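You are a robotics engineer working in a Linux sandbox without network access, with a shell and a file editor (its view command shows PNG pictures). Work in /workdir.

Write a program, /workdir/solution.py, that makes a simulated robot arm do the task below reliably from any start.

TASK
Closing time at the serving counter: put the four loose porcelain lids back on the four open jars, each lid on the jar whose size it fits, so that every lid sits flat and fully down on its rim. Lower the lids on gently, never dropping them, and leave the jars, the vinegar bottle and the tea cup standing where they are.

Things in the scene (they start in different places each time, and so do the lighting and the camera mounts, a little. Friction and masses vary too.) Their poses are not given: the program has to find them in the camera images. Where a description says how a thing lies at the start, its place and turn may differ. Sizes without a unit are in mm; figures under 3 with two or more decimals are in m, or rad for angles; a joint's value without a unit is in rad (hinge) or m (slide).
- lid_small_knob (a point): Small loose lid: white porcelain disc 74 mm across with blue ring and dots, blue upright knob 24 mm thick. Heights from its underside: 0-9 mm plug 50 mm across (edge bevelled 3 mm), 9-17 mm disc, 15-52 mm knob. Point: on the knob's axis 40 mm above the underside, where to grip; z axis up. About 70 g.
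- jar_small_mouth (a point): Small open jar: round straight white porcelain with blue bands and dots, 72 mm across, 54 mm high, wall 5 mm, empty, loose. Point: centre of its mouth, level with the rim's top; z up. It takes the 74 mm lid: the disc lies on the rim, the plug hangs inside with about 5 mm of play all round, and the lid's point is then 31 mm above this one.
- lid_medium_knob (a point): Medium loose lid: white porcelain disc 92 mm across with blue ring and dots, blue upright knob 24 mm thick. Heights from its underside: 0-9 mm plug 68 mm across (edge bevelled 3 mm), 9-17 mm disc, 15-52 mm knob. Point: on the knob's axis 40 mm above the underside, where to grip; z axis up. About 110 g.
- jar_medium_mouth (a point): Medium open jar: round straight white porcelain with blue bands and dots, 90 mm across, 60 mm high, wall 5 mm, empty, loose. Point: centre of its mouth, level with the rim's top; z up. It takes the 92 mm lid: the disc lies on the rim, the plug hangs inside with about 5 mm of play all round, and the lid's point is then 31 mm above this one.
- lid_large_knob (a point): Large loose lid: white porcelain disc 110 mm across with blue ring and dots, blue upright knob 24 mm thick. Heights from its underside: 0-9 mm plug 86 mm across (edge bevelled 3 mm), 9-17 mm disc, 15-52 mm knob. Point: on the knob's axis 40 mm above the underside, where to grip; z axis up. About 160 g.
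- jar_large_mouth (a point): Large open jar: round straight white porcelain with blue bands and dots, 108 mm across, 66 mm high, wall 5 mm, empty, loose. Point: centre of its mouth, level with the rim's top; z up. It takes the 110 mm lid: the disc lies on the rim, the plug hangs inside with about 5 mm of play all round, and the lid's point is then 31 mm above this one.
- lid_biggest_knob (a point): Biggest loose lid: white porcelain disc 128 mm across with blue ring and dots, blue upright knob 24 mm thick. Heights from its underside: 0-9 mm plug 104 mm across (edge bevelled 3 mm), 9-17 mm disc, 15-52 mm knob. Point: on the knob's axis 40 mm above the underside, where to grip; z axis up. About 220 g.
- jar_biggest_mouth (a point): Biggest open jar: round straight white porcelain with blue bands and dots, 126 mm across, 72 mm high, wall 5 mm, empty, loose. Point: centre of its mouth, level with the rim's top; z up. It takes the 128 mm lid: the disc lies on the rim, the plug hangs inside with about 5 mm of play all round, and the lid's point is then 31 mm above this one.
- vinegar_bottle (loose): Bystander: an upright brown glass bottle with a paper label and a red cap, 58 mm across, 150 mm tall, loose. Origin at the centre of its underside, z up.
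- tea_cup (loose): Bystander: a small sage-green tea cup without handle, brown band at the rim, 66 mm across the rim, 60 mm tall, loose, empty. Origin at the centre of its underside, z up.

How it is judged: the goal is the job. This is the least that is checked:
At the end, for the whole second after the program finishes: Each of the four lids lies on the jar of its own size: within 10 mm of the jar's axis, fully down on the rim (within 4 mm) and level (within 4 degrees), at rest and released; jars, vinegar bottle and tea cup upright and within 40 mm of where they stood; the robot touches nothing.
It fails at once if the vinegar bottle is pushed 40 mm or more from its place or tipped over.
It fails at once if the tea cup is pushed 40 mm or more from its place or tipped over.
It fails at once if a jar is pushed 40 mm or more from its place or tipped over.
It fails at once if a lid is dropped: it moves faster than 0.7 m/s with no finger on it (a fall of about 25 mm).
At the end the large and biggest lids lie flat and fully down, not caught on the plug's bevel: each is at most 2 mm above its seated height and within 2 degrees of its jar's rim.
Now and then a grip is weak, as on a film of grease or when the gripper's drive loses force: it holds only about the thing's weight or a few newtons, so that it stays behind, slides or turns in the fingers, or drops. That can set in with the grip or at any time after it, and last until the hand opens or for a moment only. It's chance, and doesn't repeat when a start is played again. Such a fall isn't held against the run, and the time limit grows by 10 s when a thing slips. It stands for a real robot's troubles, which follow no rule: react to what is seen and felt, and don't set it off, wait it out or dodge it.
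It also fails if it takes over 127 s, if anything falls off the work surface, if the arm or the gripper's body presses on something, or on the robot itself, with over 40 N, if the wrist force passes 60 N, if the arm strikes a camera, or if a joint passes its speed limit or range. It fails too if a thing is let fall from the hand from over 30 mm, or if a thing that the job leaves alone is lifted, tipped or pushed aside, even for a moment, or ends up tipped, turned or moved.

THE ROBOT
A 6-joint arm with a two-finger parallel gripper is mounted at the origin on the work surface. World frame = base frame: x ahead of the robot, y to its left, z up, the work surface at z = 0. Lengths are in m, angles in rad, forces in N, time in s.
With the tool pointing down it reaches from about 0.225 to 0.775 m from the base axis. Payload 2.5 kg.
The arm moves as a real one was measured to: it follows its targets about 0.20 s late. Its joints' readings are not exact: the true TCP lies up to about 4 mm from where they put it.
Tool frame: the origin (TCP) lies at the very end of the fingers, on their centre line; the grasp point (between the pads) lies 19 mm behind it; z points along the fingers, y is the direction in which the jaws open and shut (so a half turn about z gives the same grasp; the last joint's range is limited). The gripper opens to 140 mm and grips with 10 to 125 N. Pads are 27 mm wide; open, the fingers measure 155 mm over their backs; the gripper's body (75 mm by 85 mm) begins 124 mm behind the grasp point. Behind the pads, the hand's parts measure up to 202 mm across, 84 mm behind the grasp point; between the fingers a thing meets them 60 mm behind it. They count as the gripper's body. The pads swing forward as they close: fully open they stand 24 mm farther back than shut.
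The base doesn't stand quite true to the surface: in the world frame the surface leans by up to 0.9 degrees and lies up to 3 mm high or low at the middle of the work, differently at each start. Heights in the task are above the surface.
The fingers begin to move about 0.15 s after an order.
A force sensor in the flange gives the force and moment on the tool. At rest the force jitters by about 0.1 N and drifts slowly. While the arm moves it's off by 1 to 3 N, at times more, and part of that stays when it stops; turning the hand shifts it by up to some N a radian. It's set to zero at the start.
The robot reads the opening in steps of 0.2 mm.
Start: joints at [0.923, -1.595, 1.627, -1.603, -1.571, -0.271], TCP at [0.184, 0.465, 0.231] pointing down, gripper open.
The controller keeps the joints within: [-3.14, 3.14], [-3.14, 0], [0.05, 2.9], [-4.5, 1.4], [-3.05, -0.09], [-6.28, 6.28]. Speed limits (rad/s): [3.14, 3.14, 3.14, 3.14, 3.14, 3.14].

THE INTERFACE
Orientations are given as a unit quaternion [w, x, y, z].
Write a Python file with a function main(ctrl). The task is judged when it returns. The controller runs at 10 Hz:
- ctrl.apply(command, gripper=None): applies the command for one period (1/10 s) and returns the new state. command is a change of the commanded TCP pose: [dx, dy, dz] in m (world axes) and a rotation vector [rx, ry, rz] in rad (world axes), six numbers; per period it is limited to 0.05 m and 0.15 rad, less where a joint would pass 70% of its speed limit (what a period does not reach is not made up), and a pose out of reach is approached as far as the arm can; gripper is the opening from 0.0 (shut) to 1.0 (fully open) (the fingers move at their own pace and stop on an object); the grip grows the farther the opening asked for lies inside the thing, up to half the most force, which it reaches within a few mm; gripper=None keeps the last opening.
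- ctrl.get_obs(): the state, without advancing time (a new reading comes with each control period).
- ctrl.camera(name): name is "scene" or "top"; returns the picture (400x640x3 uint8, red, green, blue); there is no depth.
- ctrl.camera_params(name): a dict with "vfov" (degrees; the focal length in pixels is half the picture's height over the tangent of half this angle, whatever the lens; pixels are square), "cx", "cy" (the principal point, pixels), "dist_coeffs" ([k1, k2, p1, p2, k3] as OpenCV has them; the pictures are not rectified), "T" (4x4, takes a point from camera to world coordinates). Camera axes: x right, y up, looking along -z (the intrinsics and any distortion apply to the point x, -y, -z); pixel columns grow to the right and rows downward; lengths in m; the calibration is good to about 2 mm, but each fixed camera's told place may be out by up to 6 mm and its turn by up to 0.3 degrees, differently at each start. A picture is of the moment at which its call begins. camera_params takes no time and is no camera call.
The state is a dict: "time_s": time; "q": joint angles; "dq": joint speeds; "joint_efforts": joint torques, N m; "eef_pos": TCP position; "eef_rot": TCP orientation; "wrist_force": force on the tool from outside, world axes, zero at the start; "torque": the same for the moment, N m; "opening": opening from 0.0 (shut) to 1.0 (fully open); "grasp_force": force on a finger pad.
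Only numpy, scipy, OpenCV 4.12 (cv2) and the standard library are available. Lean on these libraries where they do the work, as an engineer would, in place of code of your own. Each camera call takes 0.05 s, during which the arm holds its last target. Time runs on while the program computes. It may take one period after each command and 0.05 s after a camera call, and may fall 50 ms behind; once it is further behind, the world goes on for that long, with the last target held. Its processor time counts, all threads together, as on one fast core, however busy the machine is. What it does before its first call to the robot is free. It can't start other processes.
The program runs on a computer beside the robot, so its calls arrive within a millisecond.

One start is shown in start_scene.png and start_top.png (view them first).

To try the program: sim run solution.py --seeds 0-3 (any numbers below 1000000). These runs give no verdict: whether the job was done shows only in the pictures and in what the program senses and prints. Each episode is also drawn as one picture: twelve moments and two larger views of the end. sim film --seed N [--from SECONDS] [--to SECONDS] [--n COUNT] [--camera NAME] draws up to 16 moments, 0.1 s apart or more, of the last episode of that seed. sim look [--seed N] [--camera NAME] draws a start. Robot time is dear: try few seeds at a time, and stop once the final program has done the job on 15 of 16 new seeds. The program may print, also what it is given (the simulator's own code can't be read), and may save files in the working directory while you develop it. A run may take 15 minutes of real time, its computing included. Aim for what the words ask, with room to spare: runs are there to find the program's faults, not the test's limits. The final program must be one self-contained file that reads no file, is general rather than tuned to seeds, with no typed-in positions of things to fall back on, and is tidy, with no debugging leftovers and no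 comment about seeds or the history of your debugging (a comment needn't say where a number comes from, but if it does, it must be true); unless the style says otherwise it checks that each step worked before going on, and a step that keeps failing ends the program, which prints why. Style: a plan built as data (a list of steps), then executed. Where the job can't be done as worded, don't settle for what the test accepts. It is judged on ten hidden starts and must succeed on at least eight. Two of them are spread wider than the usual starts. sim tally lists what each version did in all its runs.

View /workdir/start_scene.png

View /workdir/start_top.png

```bash
cd /workdir; ls -la; sim --help; nproc; python3 -c "import cv2,scipy,sys;print(cv2.__version__,scipy.__version__,sys.version)"
```

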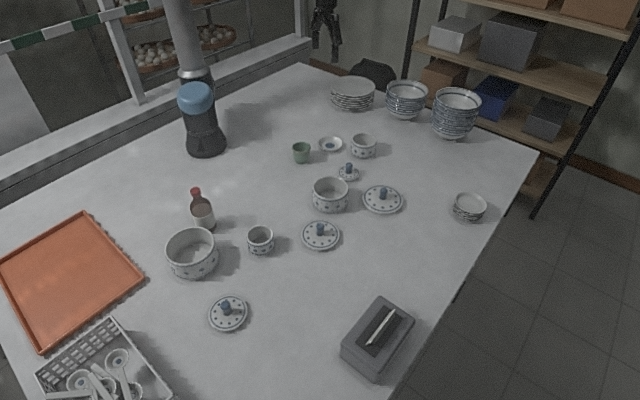

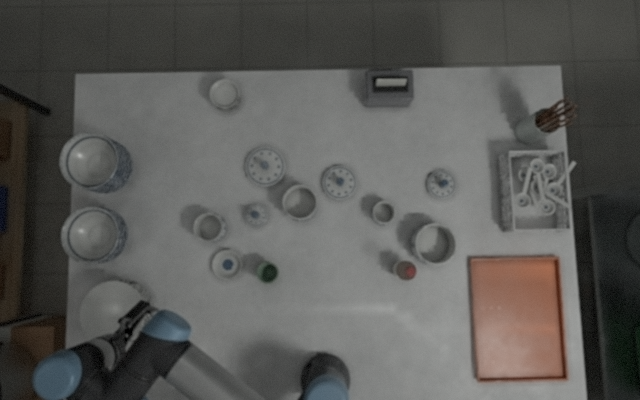

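```text
total 696
drwxr-xr-x  3 agent agent   4096 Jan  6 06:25 .
drwxr-xr-x 23 root  root    4096 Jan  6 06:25 ..
drwxr-xr-x  2 agent agent   4096 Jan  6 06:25 pics
-rw-r--r--  1 agent agent 381313 Jan  1  1970 start_scene.png
-rw-r--r--  1 agent agent 314632 Jan  1  1970 start_top.png
usage: sim [-h] {run,look,film,tally} ...

positional arguments:
  {run,look,film,tally}

options:
  -h, --help            show this help message and exit
4
4.12.0 1.16.1 3.13.15 (main, Aug  5 2026, 12:25:43) [GCC 15.3.0]
```

```bash
cd /workdir; for c in run look film tally; do sim $c --help; done; ls pics
cat > probe.py <<'E'
import numpy as np, cv2, pickle, time
def main(ctrl):
    o=ctrl.get_obs(); print(o)
    for n in ("scene","top"): print(n, ctrl.camera_params(n))
    d={n:[ctrl.camera(n) for _ in range(8)] for n in ("scene","top")}
    d['p']={n:ctrl.camera_params(n) for n in ("scene","top")}
    print(ctrl.get_obs())
    pickle.dump(d,open('/workdir/probe.pkl','wb'))
E
sim run probe.py --seeds 0; ls . pics
```

```text
usage: sim run [-h] [--seeds SEEDS] [--film] program

positional arguments:
  program

options:
  -h, --help     show this help message and exit
  --seeds SEEDS
  --film
usage: sim look [-h] [--seed SEED] [--camera CAMERA]

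options:
  -h, --help       show this help message and exit
  --seed SEED
  --camera CAMERA
usage: sim film [-h] [--seed SEED] [--from START] [--to STOP] [--n N]
                [--camera CAMERA]

options:
  -h, --help       show this help message and exit
  --seed SEED
  --from START
  --to STOP
  --n N
  --camera CAMERA
usage: sim tally [-h] [program]

positional arguments:
  program

options:
  -h, --help  show this help message and exit
seed 0: ran (2.1 s)
  peaks (forces smoothed over 0.04 s; joint_speed as a share of its limit): {'wrist_N': 0.02, 'joint_speed': 0.0}
  printed:
    {'time_s': 0.0, 'q': array([ 0.922668, -1.594512,  1.627248, -1.603488, -1.5708  , -0.271368]), 'dq': array([ 0.00031083, -0.00016021, -0.00092275, -0.00032525, -0.00038986,
           -0.00050069]), 'joint_efforts': array([-1.95554463e-02, -2.30391758e+01, -2.36777689e+01, -2.61785804e+00,
           -1.87885770e-02,  1.59535477e-03]), 'eef_pos': array([0.18397212, 0.46491016, 0.23117984]), 'eef_rot': array([ 8.83069427e-06,  8.27015706e-01,  5.62178816e-01, -2.04109807e-05]), 'wrist_force': array([0., 0., 0.]), 'torque': array([-4.91877605e-05, -6.92087504e-04,  4.18650929e-04]), 'grasp_force': 0.0, 'opening': 1.0006857142857142}
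    scene {'vfov': 59.506735175196546, 'cx': 319.25616738657146, 'cy': 195.89598404778883, 'dist_coeffs': array([-0.06778778,  0.        ,  0.        ,  0.        ,  0.        ]), 'T': array([[ 0.75126903, -0.47393961,  0.45932134,  1.00273401],
           [ 0.65996266,  0.53244934, -0.53004432, -0.53618608],
           [ 0.00664365,  0.70134082,  0.71279515,  0.80192473],
           [ 0.        ,  0.        ,  0.        ,  1.        ]])}
    top {'vfov': 49.273915439560966, 'cx': 316.98344628516315, 'cy': 203.7352153080573, 'dist_coeffs': array([0.00799948, 0.        , 0.        , 0.        , 0.        ]), 'T': array([[-0.00733737,  0.99302598, -0.11766718,  0.38890275],
           [-0.99994967, -0.00809149, -0.00593248, -0.01336645],
           [-0.00684321,  0.11761773,  0.99303537,  1.37426843],
           [ 0.        ,  0.        ,  0.        ,  1.        ]])}
    {'time_s': 0.8, 'q': array([ 0.922704, -1.594476,  1.6272  , -1.603476, -1.570836, -0.271272]), 'dq': array([ 0.00013183, -0.00119554,  0.00027672,  0.00051954, -0.00049688,
            0.00030362]), 'joint_efforts': array([-1.53684709e-02, -2.30526010e+01, -2.36808475e+01, -2.61551512e+00,
           -1.81341251e-02, -1.14189670e-03]), 'eef_pos': array([0.18397458, 0.46492162, 0.2311849 ]), 'eef_rot': array([ 2.58856348e-05,  8.27032571e-01,  5.62154005e-01, -1.46506279e-05]), 'wrist_force': array([-0.16946199,  0.06099001,  0.30460933]), 'torque': array([-0.00430558, -0.01171194,  0.00831054]), 'grasp_force': 0.0, 'opening': 1.0006857142857142}
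1 run
.:
pics
probe.pkl
probe.py
start_scene.png
start_top.png

pics:
```

```bash
cd /workdir; cat > v.py <<'E'
import pickle,numpy as np,cv2
d=pickle.load(open('probe.pkl','rb'))
for n,b in (('scene',(130,100,450,360)),('top',(170,110,490,310))):
    a=np.array(d[n]).astype(float)
    print(n,a.std(0,ddof=1).mean(), a.mean((1,2,3)), np.abs(np.diff(a,axis=0)).mean((1,2,3)))
    m=a.mean(0)[b[1]:b[3],b[0]:b[2],::-1]
    cv2.imwrite(f'v_{n}.png',cv2.resize(np.clip(m*1.5,0,255).astype(np.uint8),None,fx=4,fy=4,interpolation=cv2.INTER_CUBIC))
E
python3 v.py; for s in 1 2 3; do sim look --seed $s; done; ls -R . 
```

View /workdir/v_scene.png

View /workdir/v_top.png

```text
scene 2.595270241212742 [94.19283724 94.19303255 94.19272396 94.18928125 94.18719141 94.18799349
 94.189125   94.18860807] [3.0168125  3.0234362  3.0296849  3.02227995 3.01008333 3.01175911
 3.01867839]
top 1.6607814346444187 [97.1645612  97.1629401  97.16058984 97.16598958 97.16697786 97.16272135
 97.16896224 97.16367188] [1.91070182 1.91533203 1.91238672 1.91594661 1.91468099 1.91410547
 1.91135286]
picture: /workdir/pics/look_1.png
picture: /workdir/pics/look_2.png
picture: /workdir/pics/look_3.png
.:
pics
probe.pkl
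probe.py
start_scene.png
start_top.png
v.py
v_scene.png
v_top.png

./pics:
look_1.png
look_2.png
look_3.png
```

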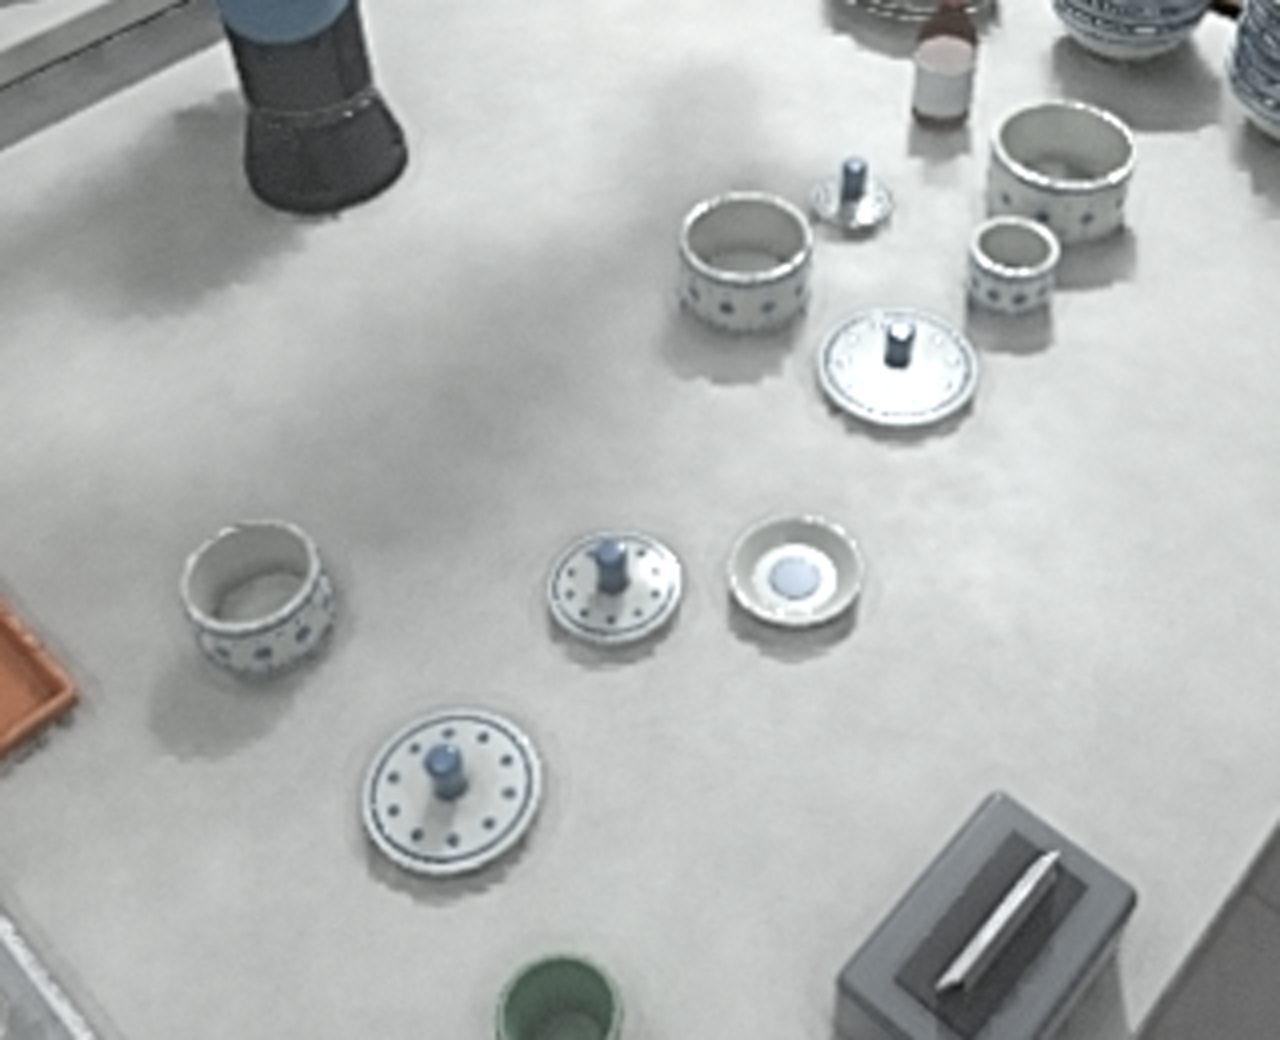

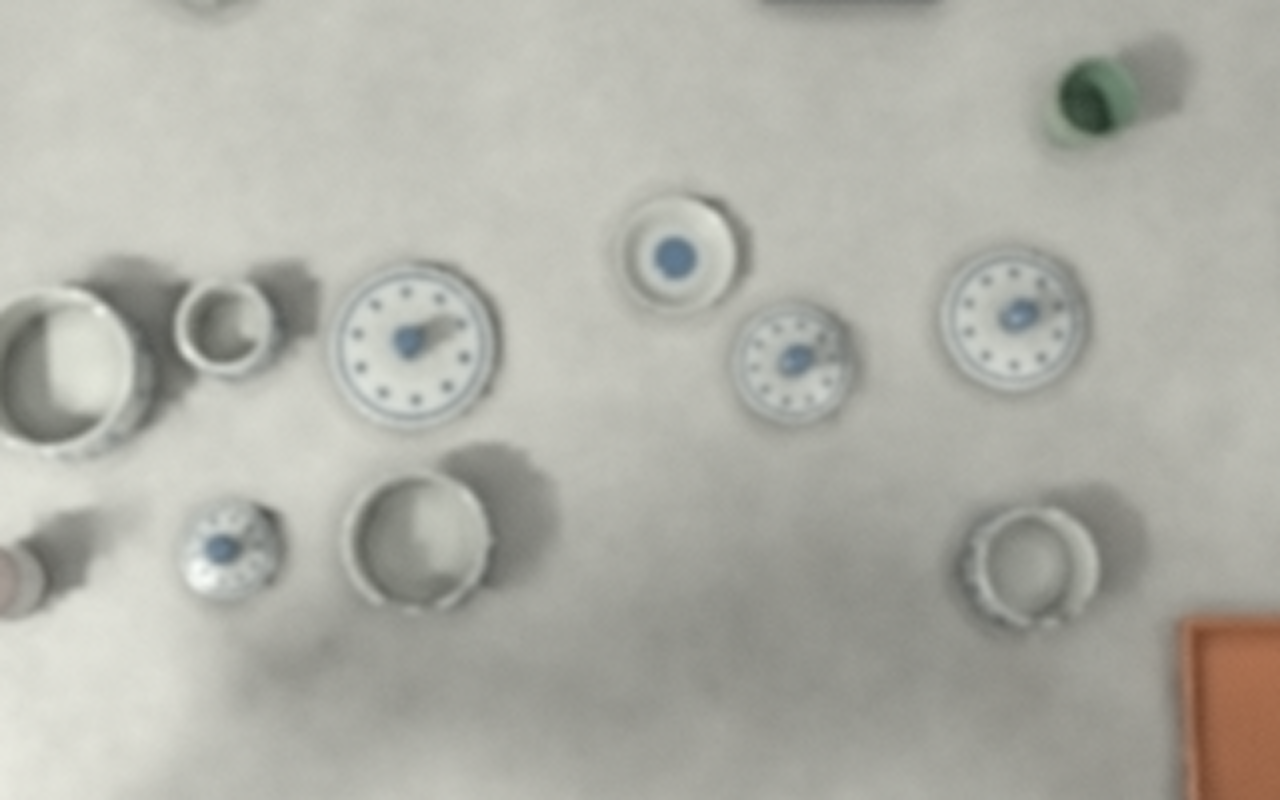

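```bash
cd /workdir; mkdir -p data; cat > probe.py <<'E'
import numpy as np, pickle, os
def main(ctrl):
    d={n:np.mean([ctrl.camera(n) for _ in range(5)],0).astype(np.float32) for n in ("scene","top")}
    d['p']={n:ctrl.camera_params(n) for n in ("scene","top")}
    k='%.5f'%d['p']['top']['cx']
    pickle.dump(d,open('/workdir/data/%s.pkl'%k,'wb'))
    print(k, d['p']['top']['T'][:3,3], d['p']['scene']['T'][:3,3], d['p']['top']['vfov'],d['p']['scene']['vfov'],ctrl.get_obs()['eef_pos'])
E
sim run probe.py --seeds 0-23 > probe.log; grep -A2 ^seed probe.log | grep -v peaks | head -5; grep '\[' probe.log | grep -v peaks; ls data | wc -l
```

View /workdir/pics/look_1.png

```text
seed 0: ran (1.8 s)
  printed:
--
seed 1: ran (1.8 s)
  printed:
    316.98345 [ 0.38890275 -0.01336645  1.37426843] [ 1.00273401 -0.53618608  0.80192473] 49.273915439560966 59.506735175196546 [0.18396902 0.46493478 0.23118368]
    316.98345 [0.38835698 0.00982616 1.39453422] [ 1.01478031 -0.55025988  0.75992578] 49.273915439560966 59.506735175196546 [0.18397838 0.46493348 0.23122909]
    316.98345 [0.37878122 0.01109024 1.39715972] [ 1.01974695 -0.53150745  0.78476512] 49.273915439560966 59.506735175196546 [0.1839478  0.46493958 0.23119404]
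    316.98345 [0.3747041  0.00280601 1.39434934] [ 1.00926188 -0.5421747   0.79334286] 49.273915439560966 59.506735175196546 [0.18394821 0.46491004 0.23118214]
    316.98345 [ 3.84423524e-01 -7.21803309e-04  1.40051603e+00] [ 1.02559661 -0.51157872  0.79062354] 49.273915439560966 59.506735175196546 [0.18397302 0.46492501 0.23118344]
    316.98345 [0.38137738 0.00269163 1.38303395] [ 1.00906758 -0.55180245  0.78161186] 49.273915439560966 59.506735175196546 [0.18397469 0.46493818 0.23120126]
    316.98345 [ 0.42299933 -0.0090963   1.38984615] [ 1.01268145 -0.5373446   0.79235323] 49.273915439560966 59.506735175196546 [0.18398507 0.46490675 0.23117996]
    316.98345 [ 0.35816234 -0.01751678  1.37675886] [ 0.991392   -0.55596183  0.76267602] 49.273915439560966 59.506735175196546 [0.18395824 0.46495611 0.23121414]
    316.98345 [0.41024353 0.01887723 1.38900992] [ 1.03980233 -0.52930343  0.76230056] 49.273915439560966 59.506735175196546 [0.18396141 0.46493431 0.23120598]
    316.98345 [0.39550385 0.01547284 1.39812312] [ 1.01787543 -0.51829217  0.77382876] 49.273915439560966 59.506735175196546 [0.18397876 0.46494765 0.23120836]
    316.98345 [ 0.42216999 -0.00902641  1.40570097] [ 1.01367971 -0.52903353  0.78165352] 49.273915439560966 59.506735175196546 [0.18398054 0.46493085 0.23120248]
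    316.98345 [0.3698339  0.00743283 1.39966035] [ 0.9926504  -0.50916821  0.79144121] 49.273915439560966 59.506735175196546 [0.18396381 0.46494432 0.23118272]
    316.98345 [0.37696941 0.02525598 1.38560615] [ 1.00109756 -0.51790521  0.80926199] 49.273915439560966 59.506735175196546 [0.1839353  0.4649559  0.23118044]
    316.98345 [4.17534183e-01 8.45555422e-05 1.40060355e+00] [ 1.03357329 -0.53159221  0.78692435] 49.273915439560966 59.506735175196546 [0.18397359 0.46492302 0.23119056]
    316.98345 [0.39257466 0.01604545 1.38917129] [ 1.01584792 -0.53531234  0.789419  ] 49.273915439560966 59.506735175196546 [0.18399986 0.4649372  0.23120971]
    316.98345 [ 0.37471099 -0.00341877  1.39509461] [ 1.00240238 -0.56302749  0.76768452] 49.273915439560966 59.506735175196546 [0.18399907 0.46493891 0.23122247]
    316.98345 [ 0.38515542 -0.00540179  1.39805953] [ 1.02860686 -0.52802531  0.78118889] 49.273915439560966 59.506735175196546 [0.18394211 0.46492524 0.23117768]
    316.98345 [0.40445849 0.00408066 1.38363419] [ 1.01283441 -0.55395165  0.78512871] 49.273915439560966 59.506735175196546 [0.18394622 0.46491835 0.23117393]
    316.98345 [ 0.37427685 -0.01211156  1.39596588] [ 1.00526769 -0.52789487  0.7763003 ] 49.273915439560966 59.506735175196546 [0.18394541 0.46491454 0.23114371]
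    316.98345 [ 0.39277    -0.00958604  1.39055202] [ 1.02462939 -0.54144107  0.77964867] 49.273915439560966 59.506735175196546 [0.18395937 0.46492478 0.23121488]
    316.98345 [0.39094921 0.03856001 1.39835591] [ 1.00746109 -0.53702112  0.81534843] 49.273915439560966 59.506735175196546 [0.18398454 0.46493065 0.23120356]
    316.98345 [0.42136746 0.03421484 1.38581704] [ 1.01438503 -0.54360982  0.80362503] 49.273915439560966 59.506735175196546 [0.18392998 0.46492562 0.23116815]
    316.98345 [0.38387053 0.00222363 1.36965406] [ 1.01967954 -0.5099769   0.79543488] 49.273915439560966 59.506735175196546 [0.18396153 0.46493447 0.2311814 ]
    316.98345 [0.38638712 0.02311077 1.40769928] [ 1.00480289 -0.5191712   0.78940107] 49.273915439560966 59.506735175196546 [0.18397257 0.46493125 0.23117334]
1
```

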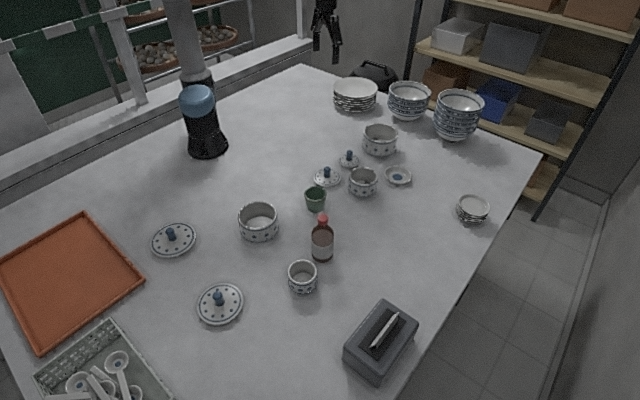

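```bash
cd /workdir; rm data/*; sed -i "s/k='%.5f'%d\['p'\]\['top'\]\['cx'\]/k='%.6f'%d['p']['top']['T'][0,3]/" probe.py
sim run probe.py --seeds 0-19 > probe.log; python3 - <<'E'
import re,os
t=open('probe.log').read()
for s,k in re.findall(r'seed (\d+):.*?printed:\s+([\d.]+)',t,re.S): os.rename(f'data/{k}.pkl',f'data/s{int(s):02d}.pkl')
E
ls data
cat > v.py <<'E'
import pickle,numpy as np,cv2,glob
fs=sorted(glob.glob('data/s*.pkl'))
for n,b in (('scene',(110,100,490,370)),('top',(130,90,510,330))):
    ims=[np.clip(pickle.load(open(f,'rb'))[n][b[1]:b[3],b[0]:b[2],::-1]*1.4,0,255).astype(np.uint8) for f in fs]
    cv2.imwrite(f'v_{n}.png',np.vstack([np.hstack(ims[i:i+4]) for i in range(0,20,4)]))
E
python3 v.py
```

View /workdir/v_scene.png

View /workdir/v_top.png

```text
s00.pkl
s01.pkl
s02.pkl
s03.pkl
s04.pkl
s05.pkl
s06.pkl
s07.pkl
s08.pkl
s09.pkl
s10.pkl
s11.pkl
s12.pkl
s13.pkl
s14.pkl
s15.pkl
s16.pkl
s17.pkl
s18.pkl
s19.pkl
```

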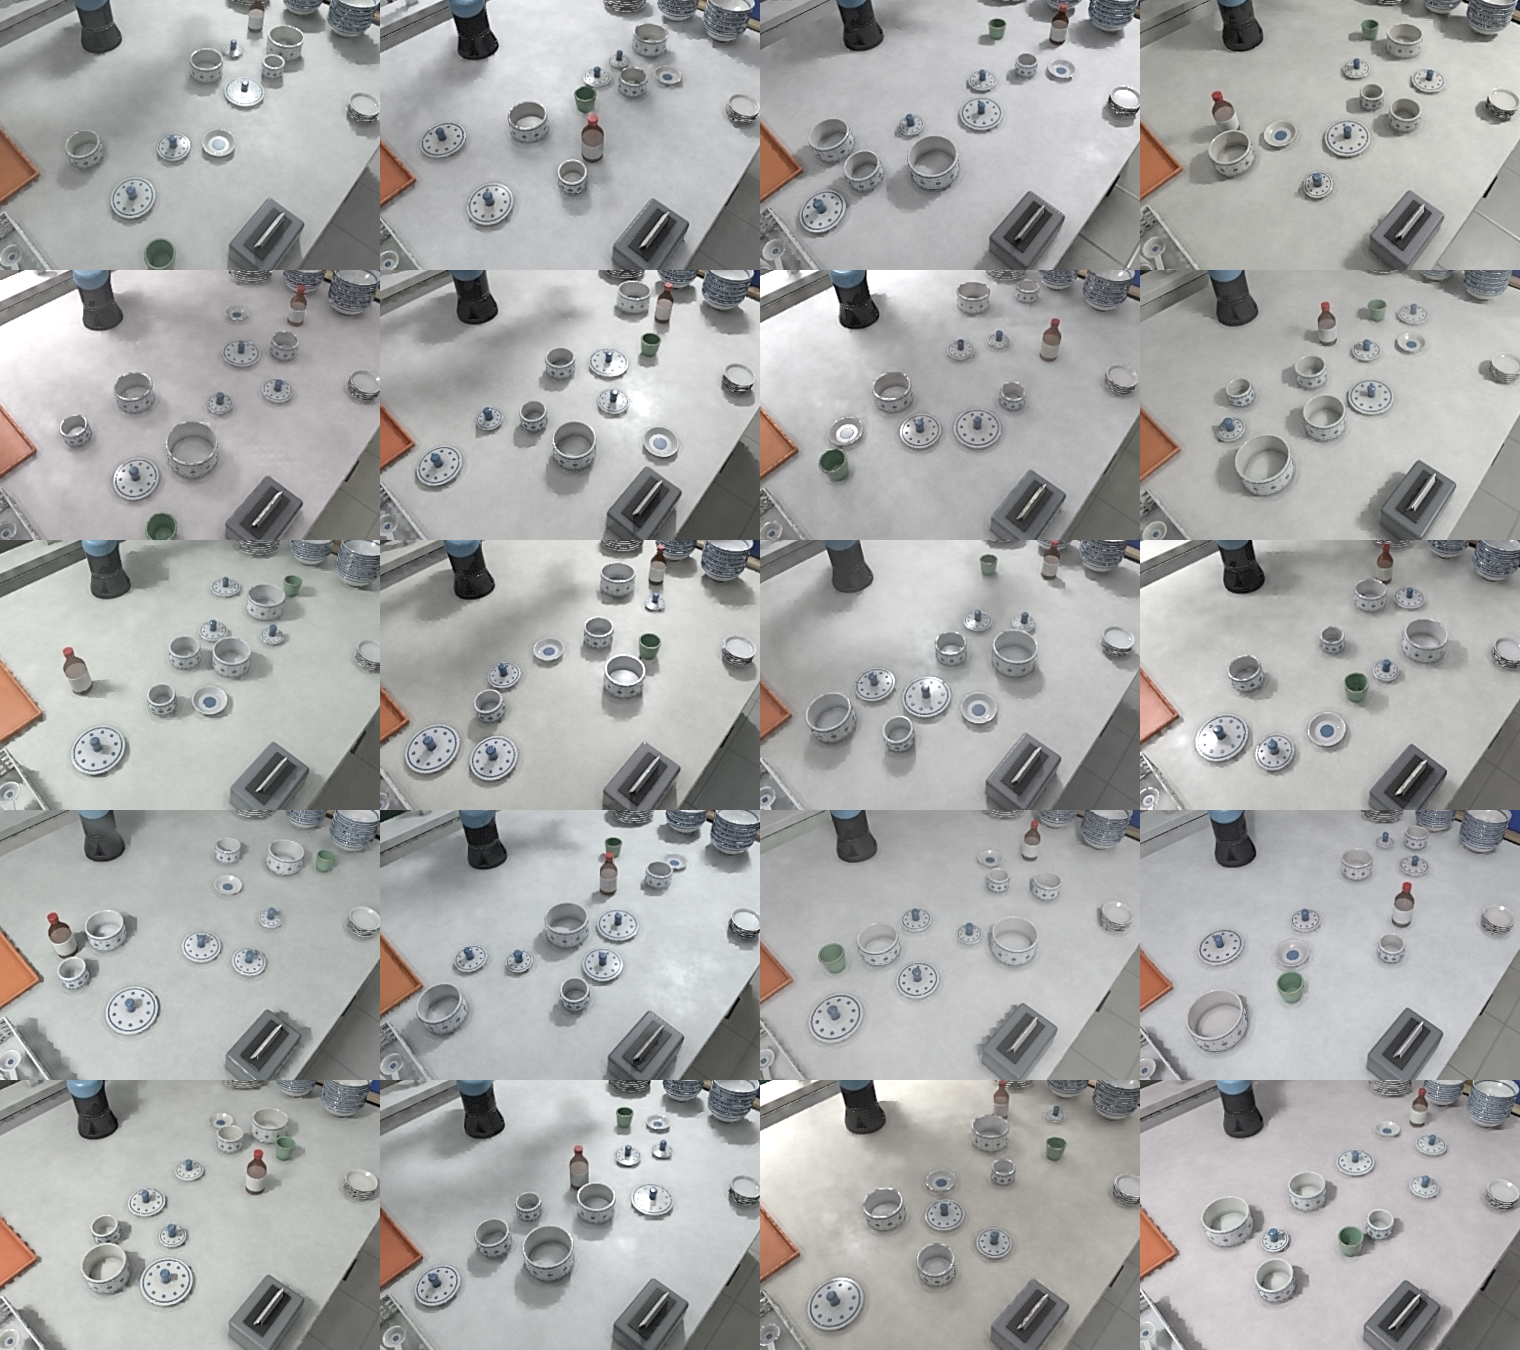

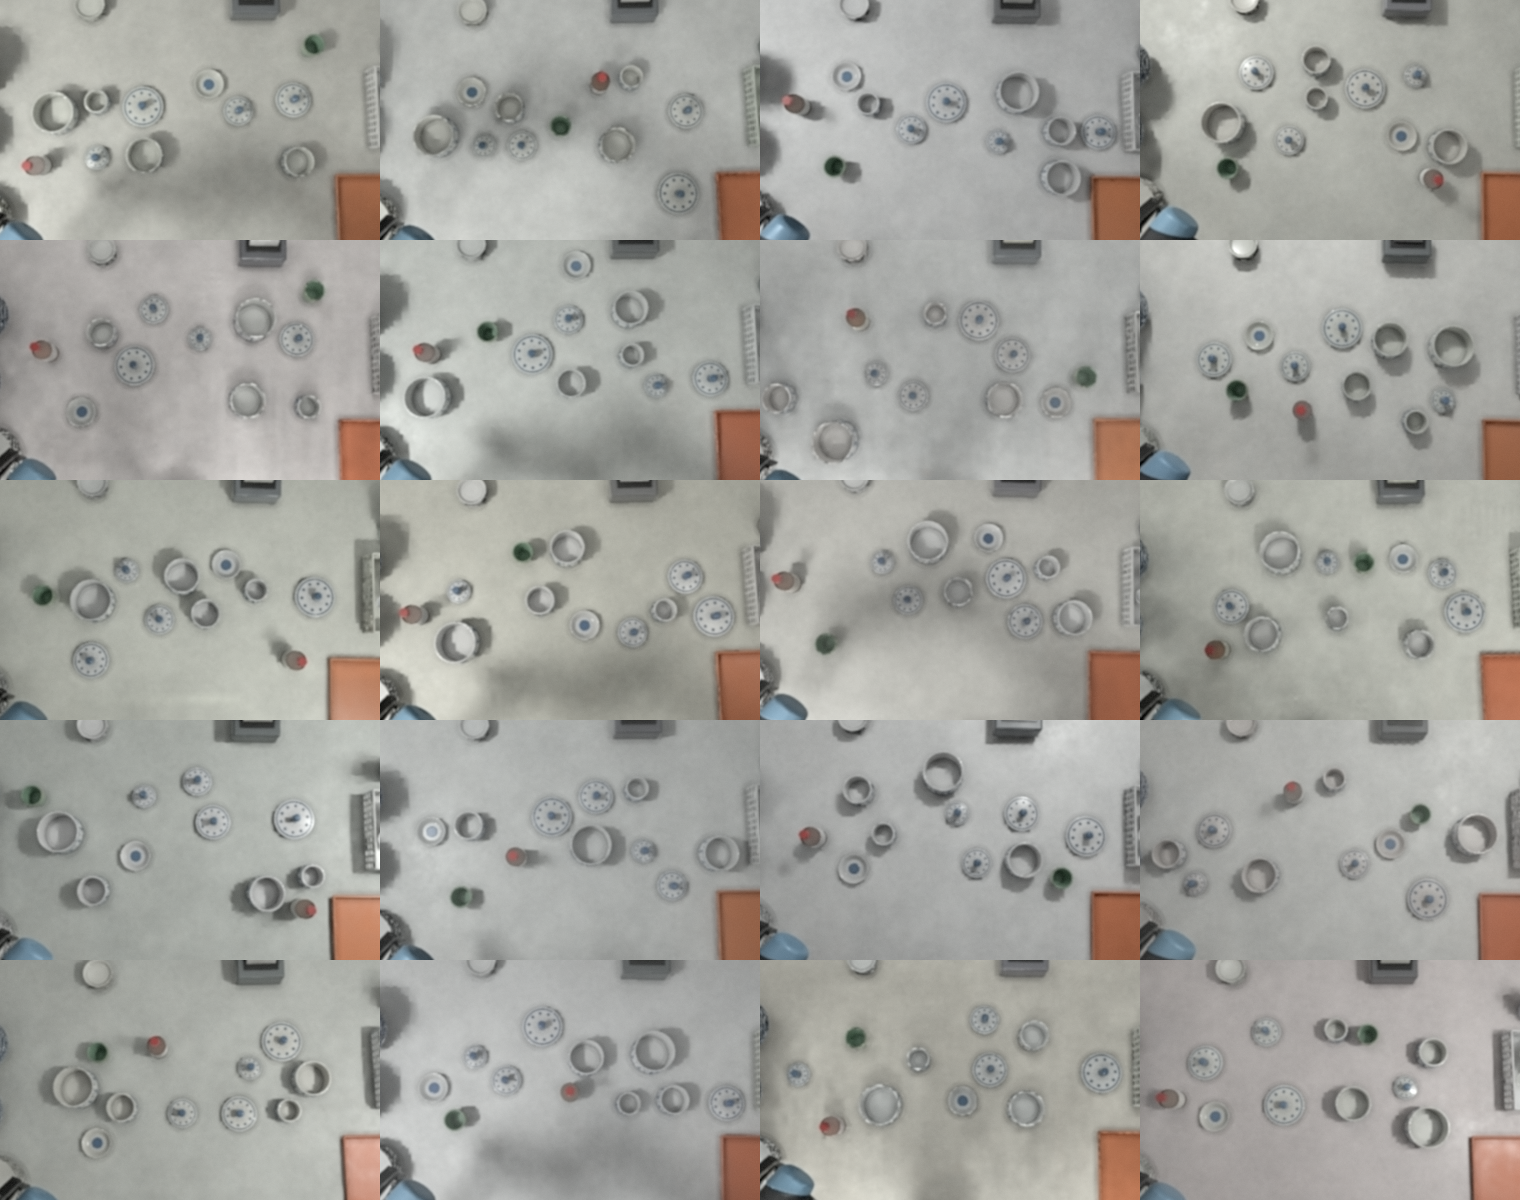

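```bash
cd /workdir; cat > v.py <<'E'
import pickle,numpy as np,cv2
def crop(s,n,x,y,w=50,f=5):
    a=pickle.load(open(f'data/s{s:02d}.pkl','rb'))[n][y-w:y+w,x-w:x+w,::-1]
    return cv2.resize(np.clip(a*1.4,0,255).astype(np.uint8),None,fx=f,fy=f,interpolation=cv2.INTER_CUBIC)
r=[[crop(7,'scene',225,280),crop(16,'scene',250,290),crop(14,'scene',350,225)],
   [crop(6,'scene',350,145),crop(9,'scene',365,160),crop(10,'scene',255,260)],
   [crop(6,'top',180,270),crop(1,'top',220,220),crop(18,'top',380,200)]]
cv2.imwrite('v.png',np.vstack([np.hstack(x) for x in r]))
E
python3 v.py
```

View /workdir/v.png

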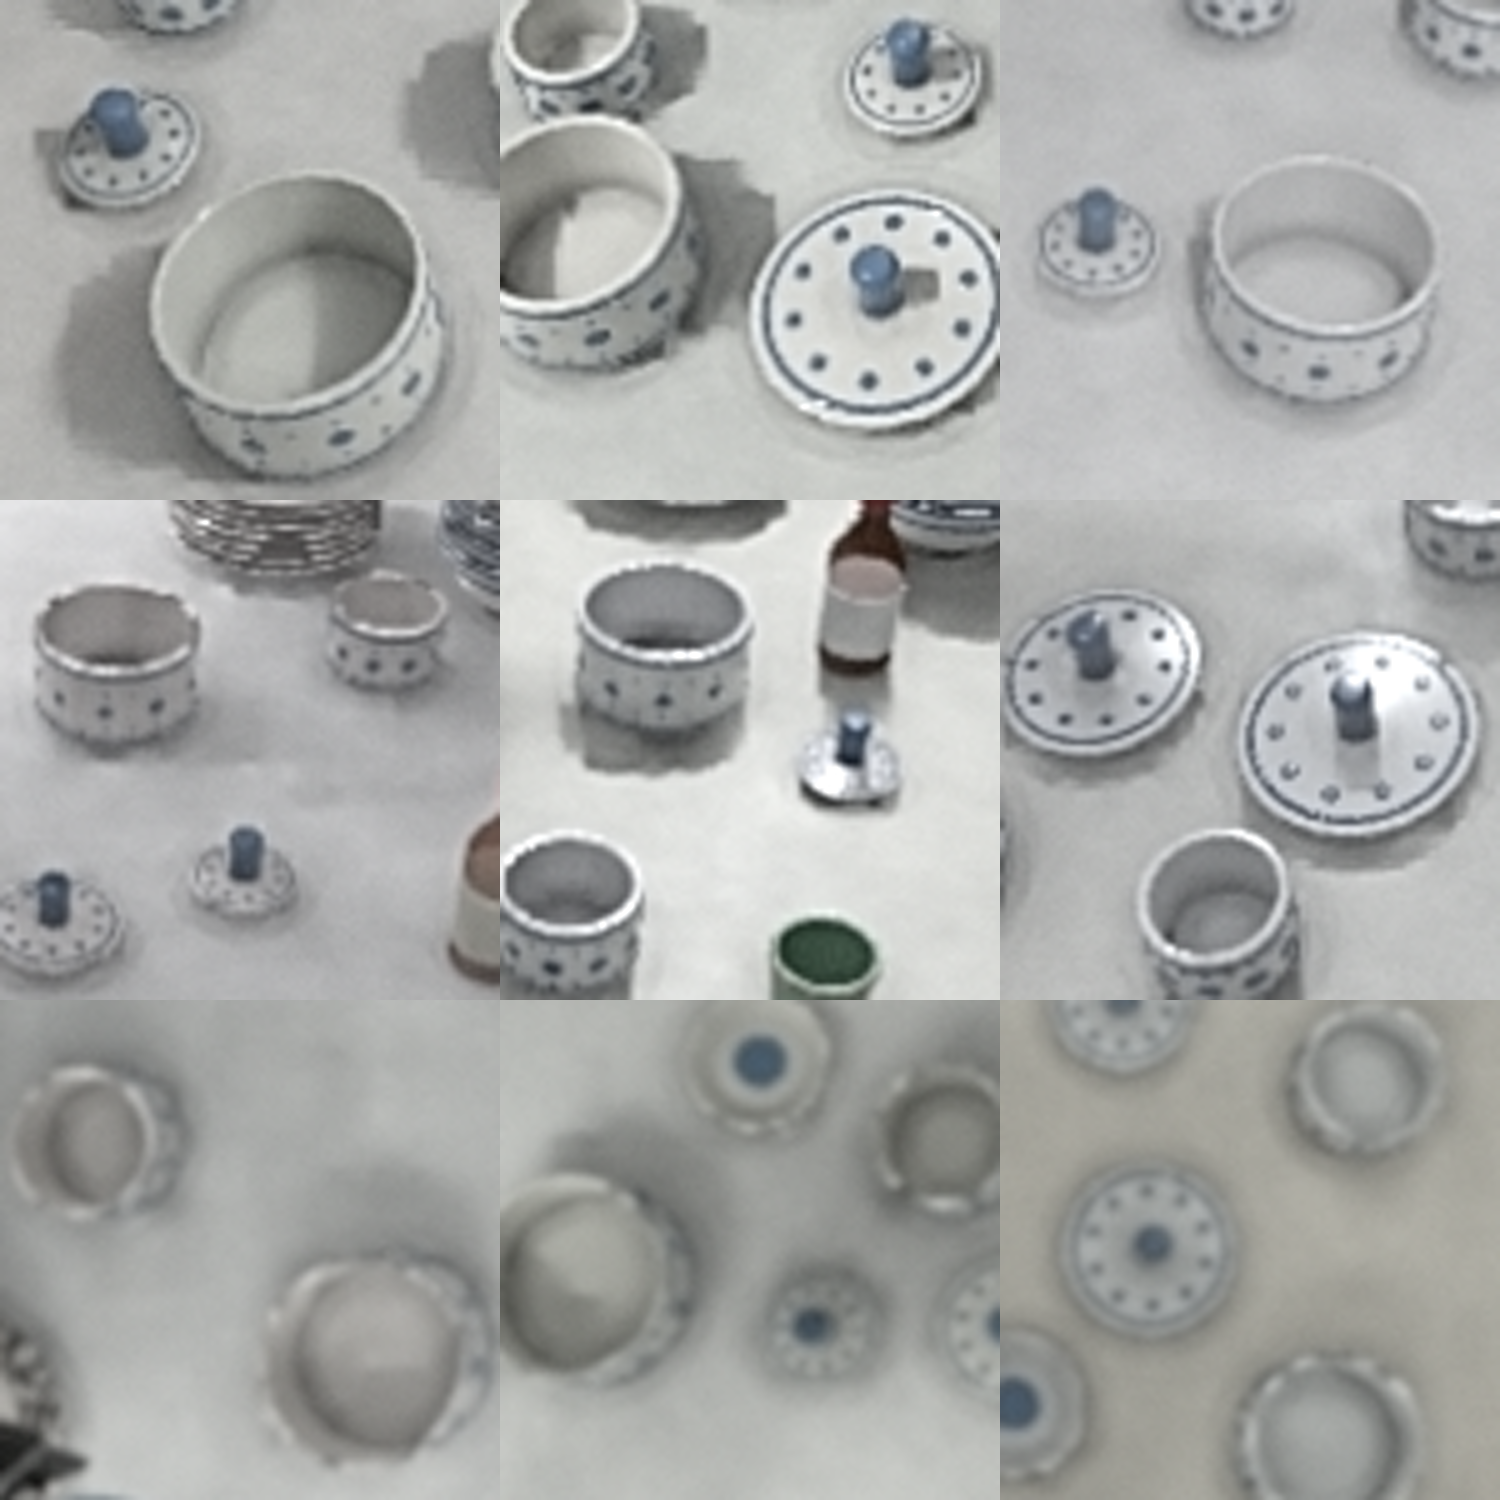

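```bash
cd /workdir; cat > p1.py <<'E'
import pickle,numpy as np,cv2,glob,time
from scipy import ndimage, optimize
class Cam:
    def __init__(s,p):
        f=200/np.tan(np.radians(p['vfov'])/2); s.K=np.array([[f,0,p['cx']],[0,f,p['cy']],[0,0,1]]); s.D=p['dist_coeffs']
        s.C=p['T'][:3,3]; s.R=(p['T'][:3,:3]@np.diag([1,-1,-1])).T
    def proj(s,P):
        P=np.asarray(P,float); c=(P-s.C)@s.R.T; u=c[...,:2]/c[...,2:]
        u=u*(1+s.D[0]*(u**2).sum(-1,keepdims=True)); return u*s.K[0,0]+s.K[:2,2]
    def rect(s,im,x0,y0,z,step,n):
        H=s.R@np.array([[0,step,x0-s.C[0]],[step,0,y0-s.C[1]],[0,0,z-s.C[2]]])
        m=cv2.initUndistortRectifyMap(s.K,s.D,np.linalg.inv(H),np.eye(3),(n[1],n[0]),cv2.CV_32FC1)
        return cv2.remap(im,*m,cv2.INTER_CUBIC,borderMode=cv2.BORDER_REPLICATE)
def ringmap(a,r,d,step,sign,sat):
    out=np.zeros_like(a);h,w=a.shape
    def sh(rr,t): return cv2.warpAffine(a,np.array([[1,0,rr*np.sin(t)/step],[0,1,rr*np.cos(t)/step]]),(w,h),flags=cv2.INTER_LINEAR|cv2.WARP_INVERSE_MAP,borderMode=cv2.BORDER_REPLICATE)
    for t in np.arange(32)*np.pi/16:
        c=sh(r,t); out+=np.tanh((np.minimum(sign*(c-sh(r-d,t)),sign*(c-sh(r+d,t)))+sign*(c-.5*sh(r-d,t)-.5*sh(r+d,t)))/sat)
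    return out/32
if __name__=='__main__':
  rows=[]
  for s in (1,6,9):
    d=pickle.load(open(f'data/s{s:02d}.pkl','rb'))
    for n in ('top','scene'):
        c=Cam(d['p'][n]); g=np.log(d[n][...,:2].mean(2)+5); st=.002
        J=np.max([ringmap(c.rect(g,.15,-.55,H,st,(320,550)),R-.0025,.006,st,1,.1) for R,H in zip((.036,.045,.054,.063),(.054,.06,.066,.072))],0)
        L=np.max([ringmap(c.rect(g,.15,-.55,.016,st,(320,550)),R*.86,.005,st,-1,.1) for R in (.037,.046,.055,.064)],0)
        rows.append(np.hstack([np.exp(c.rect(g,.15,-.55,.016,st,(320,550)))*1.3,J*400+40,L*400+40]))
  cv2.imwrite('v.png',np.clip(np.vstack(rows),0,255).astype(np.uint8))
E
time python3 p1.py
```

View /workdir/v.png

```text

real	0m11.295s
user	0m25.729s
sys	0m12.418s
```

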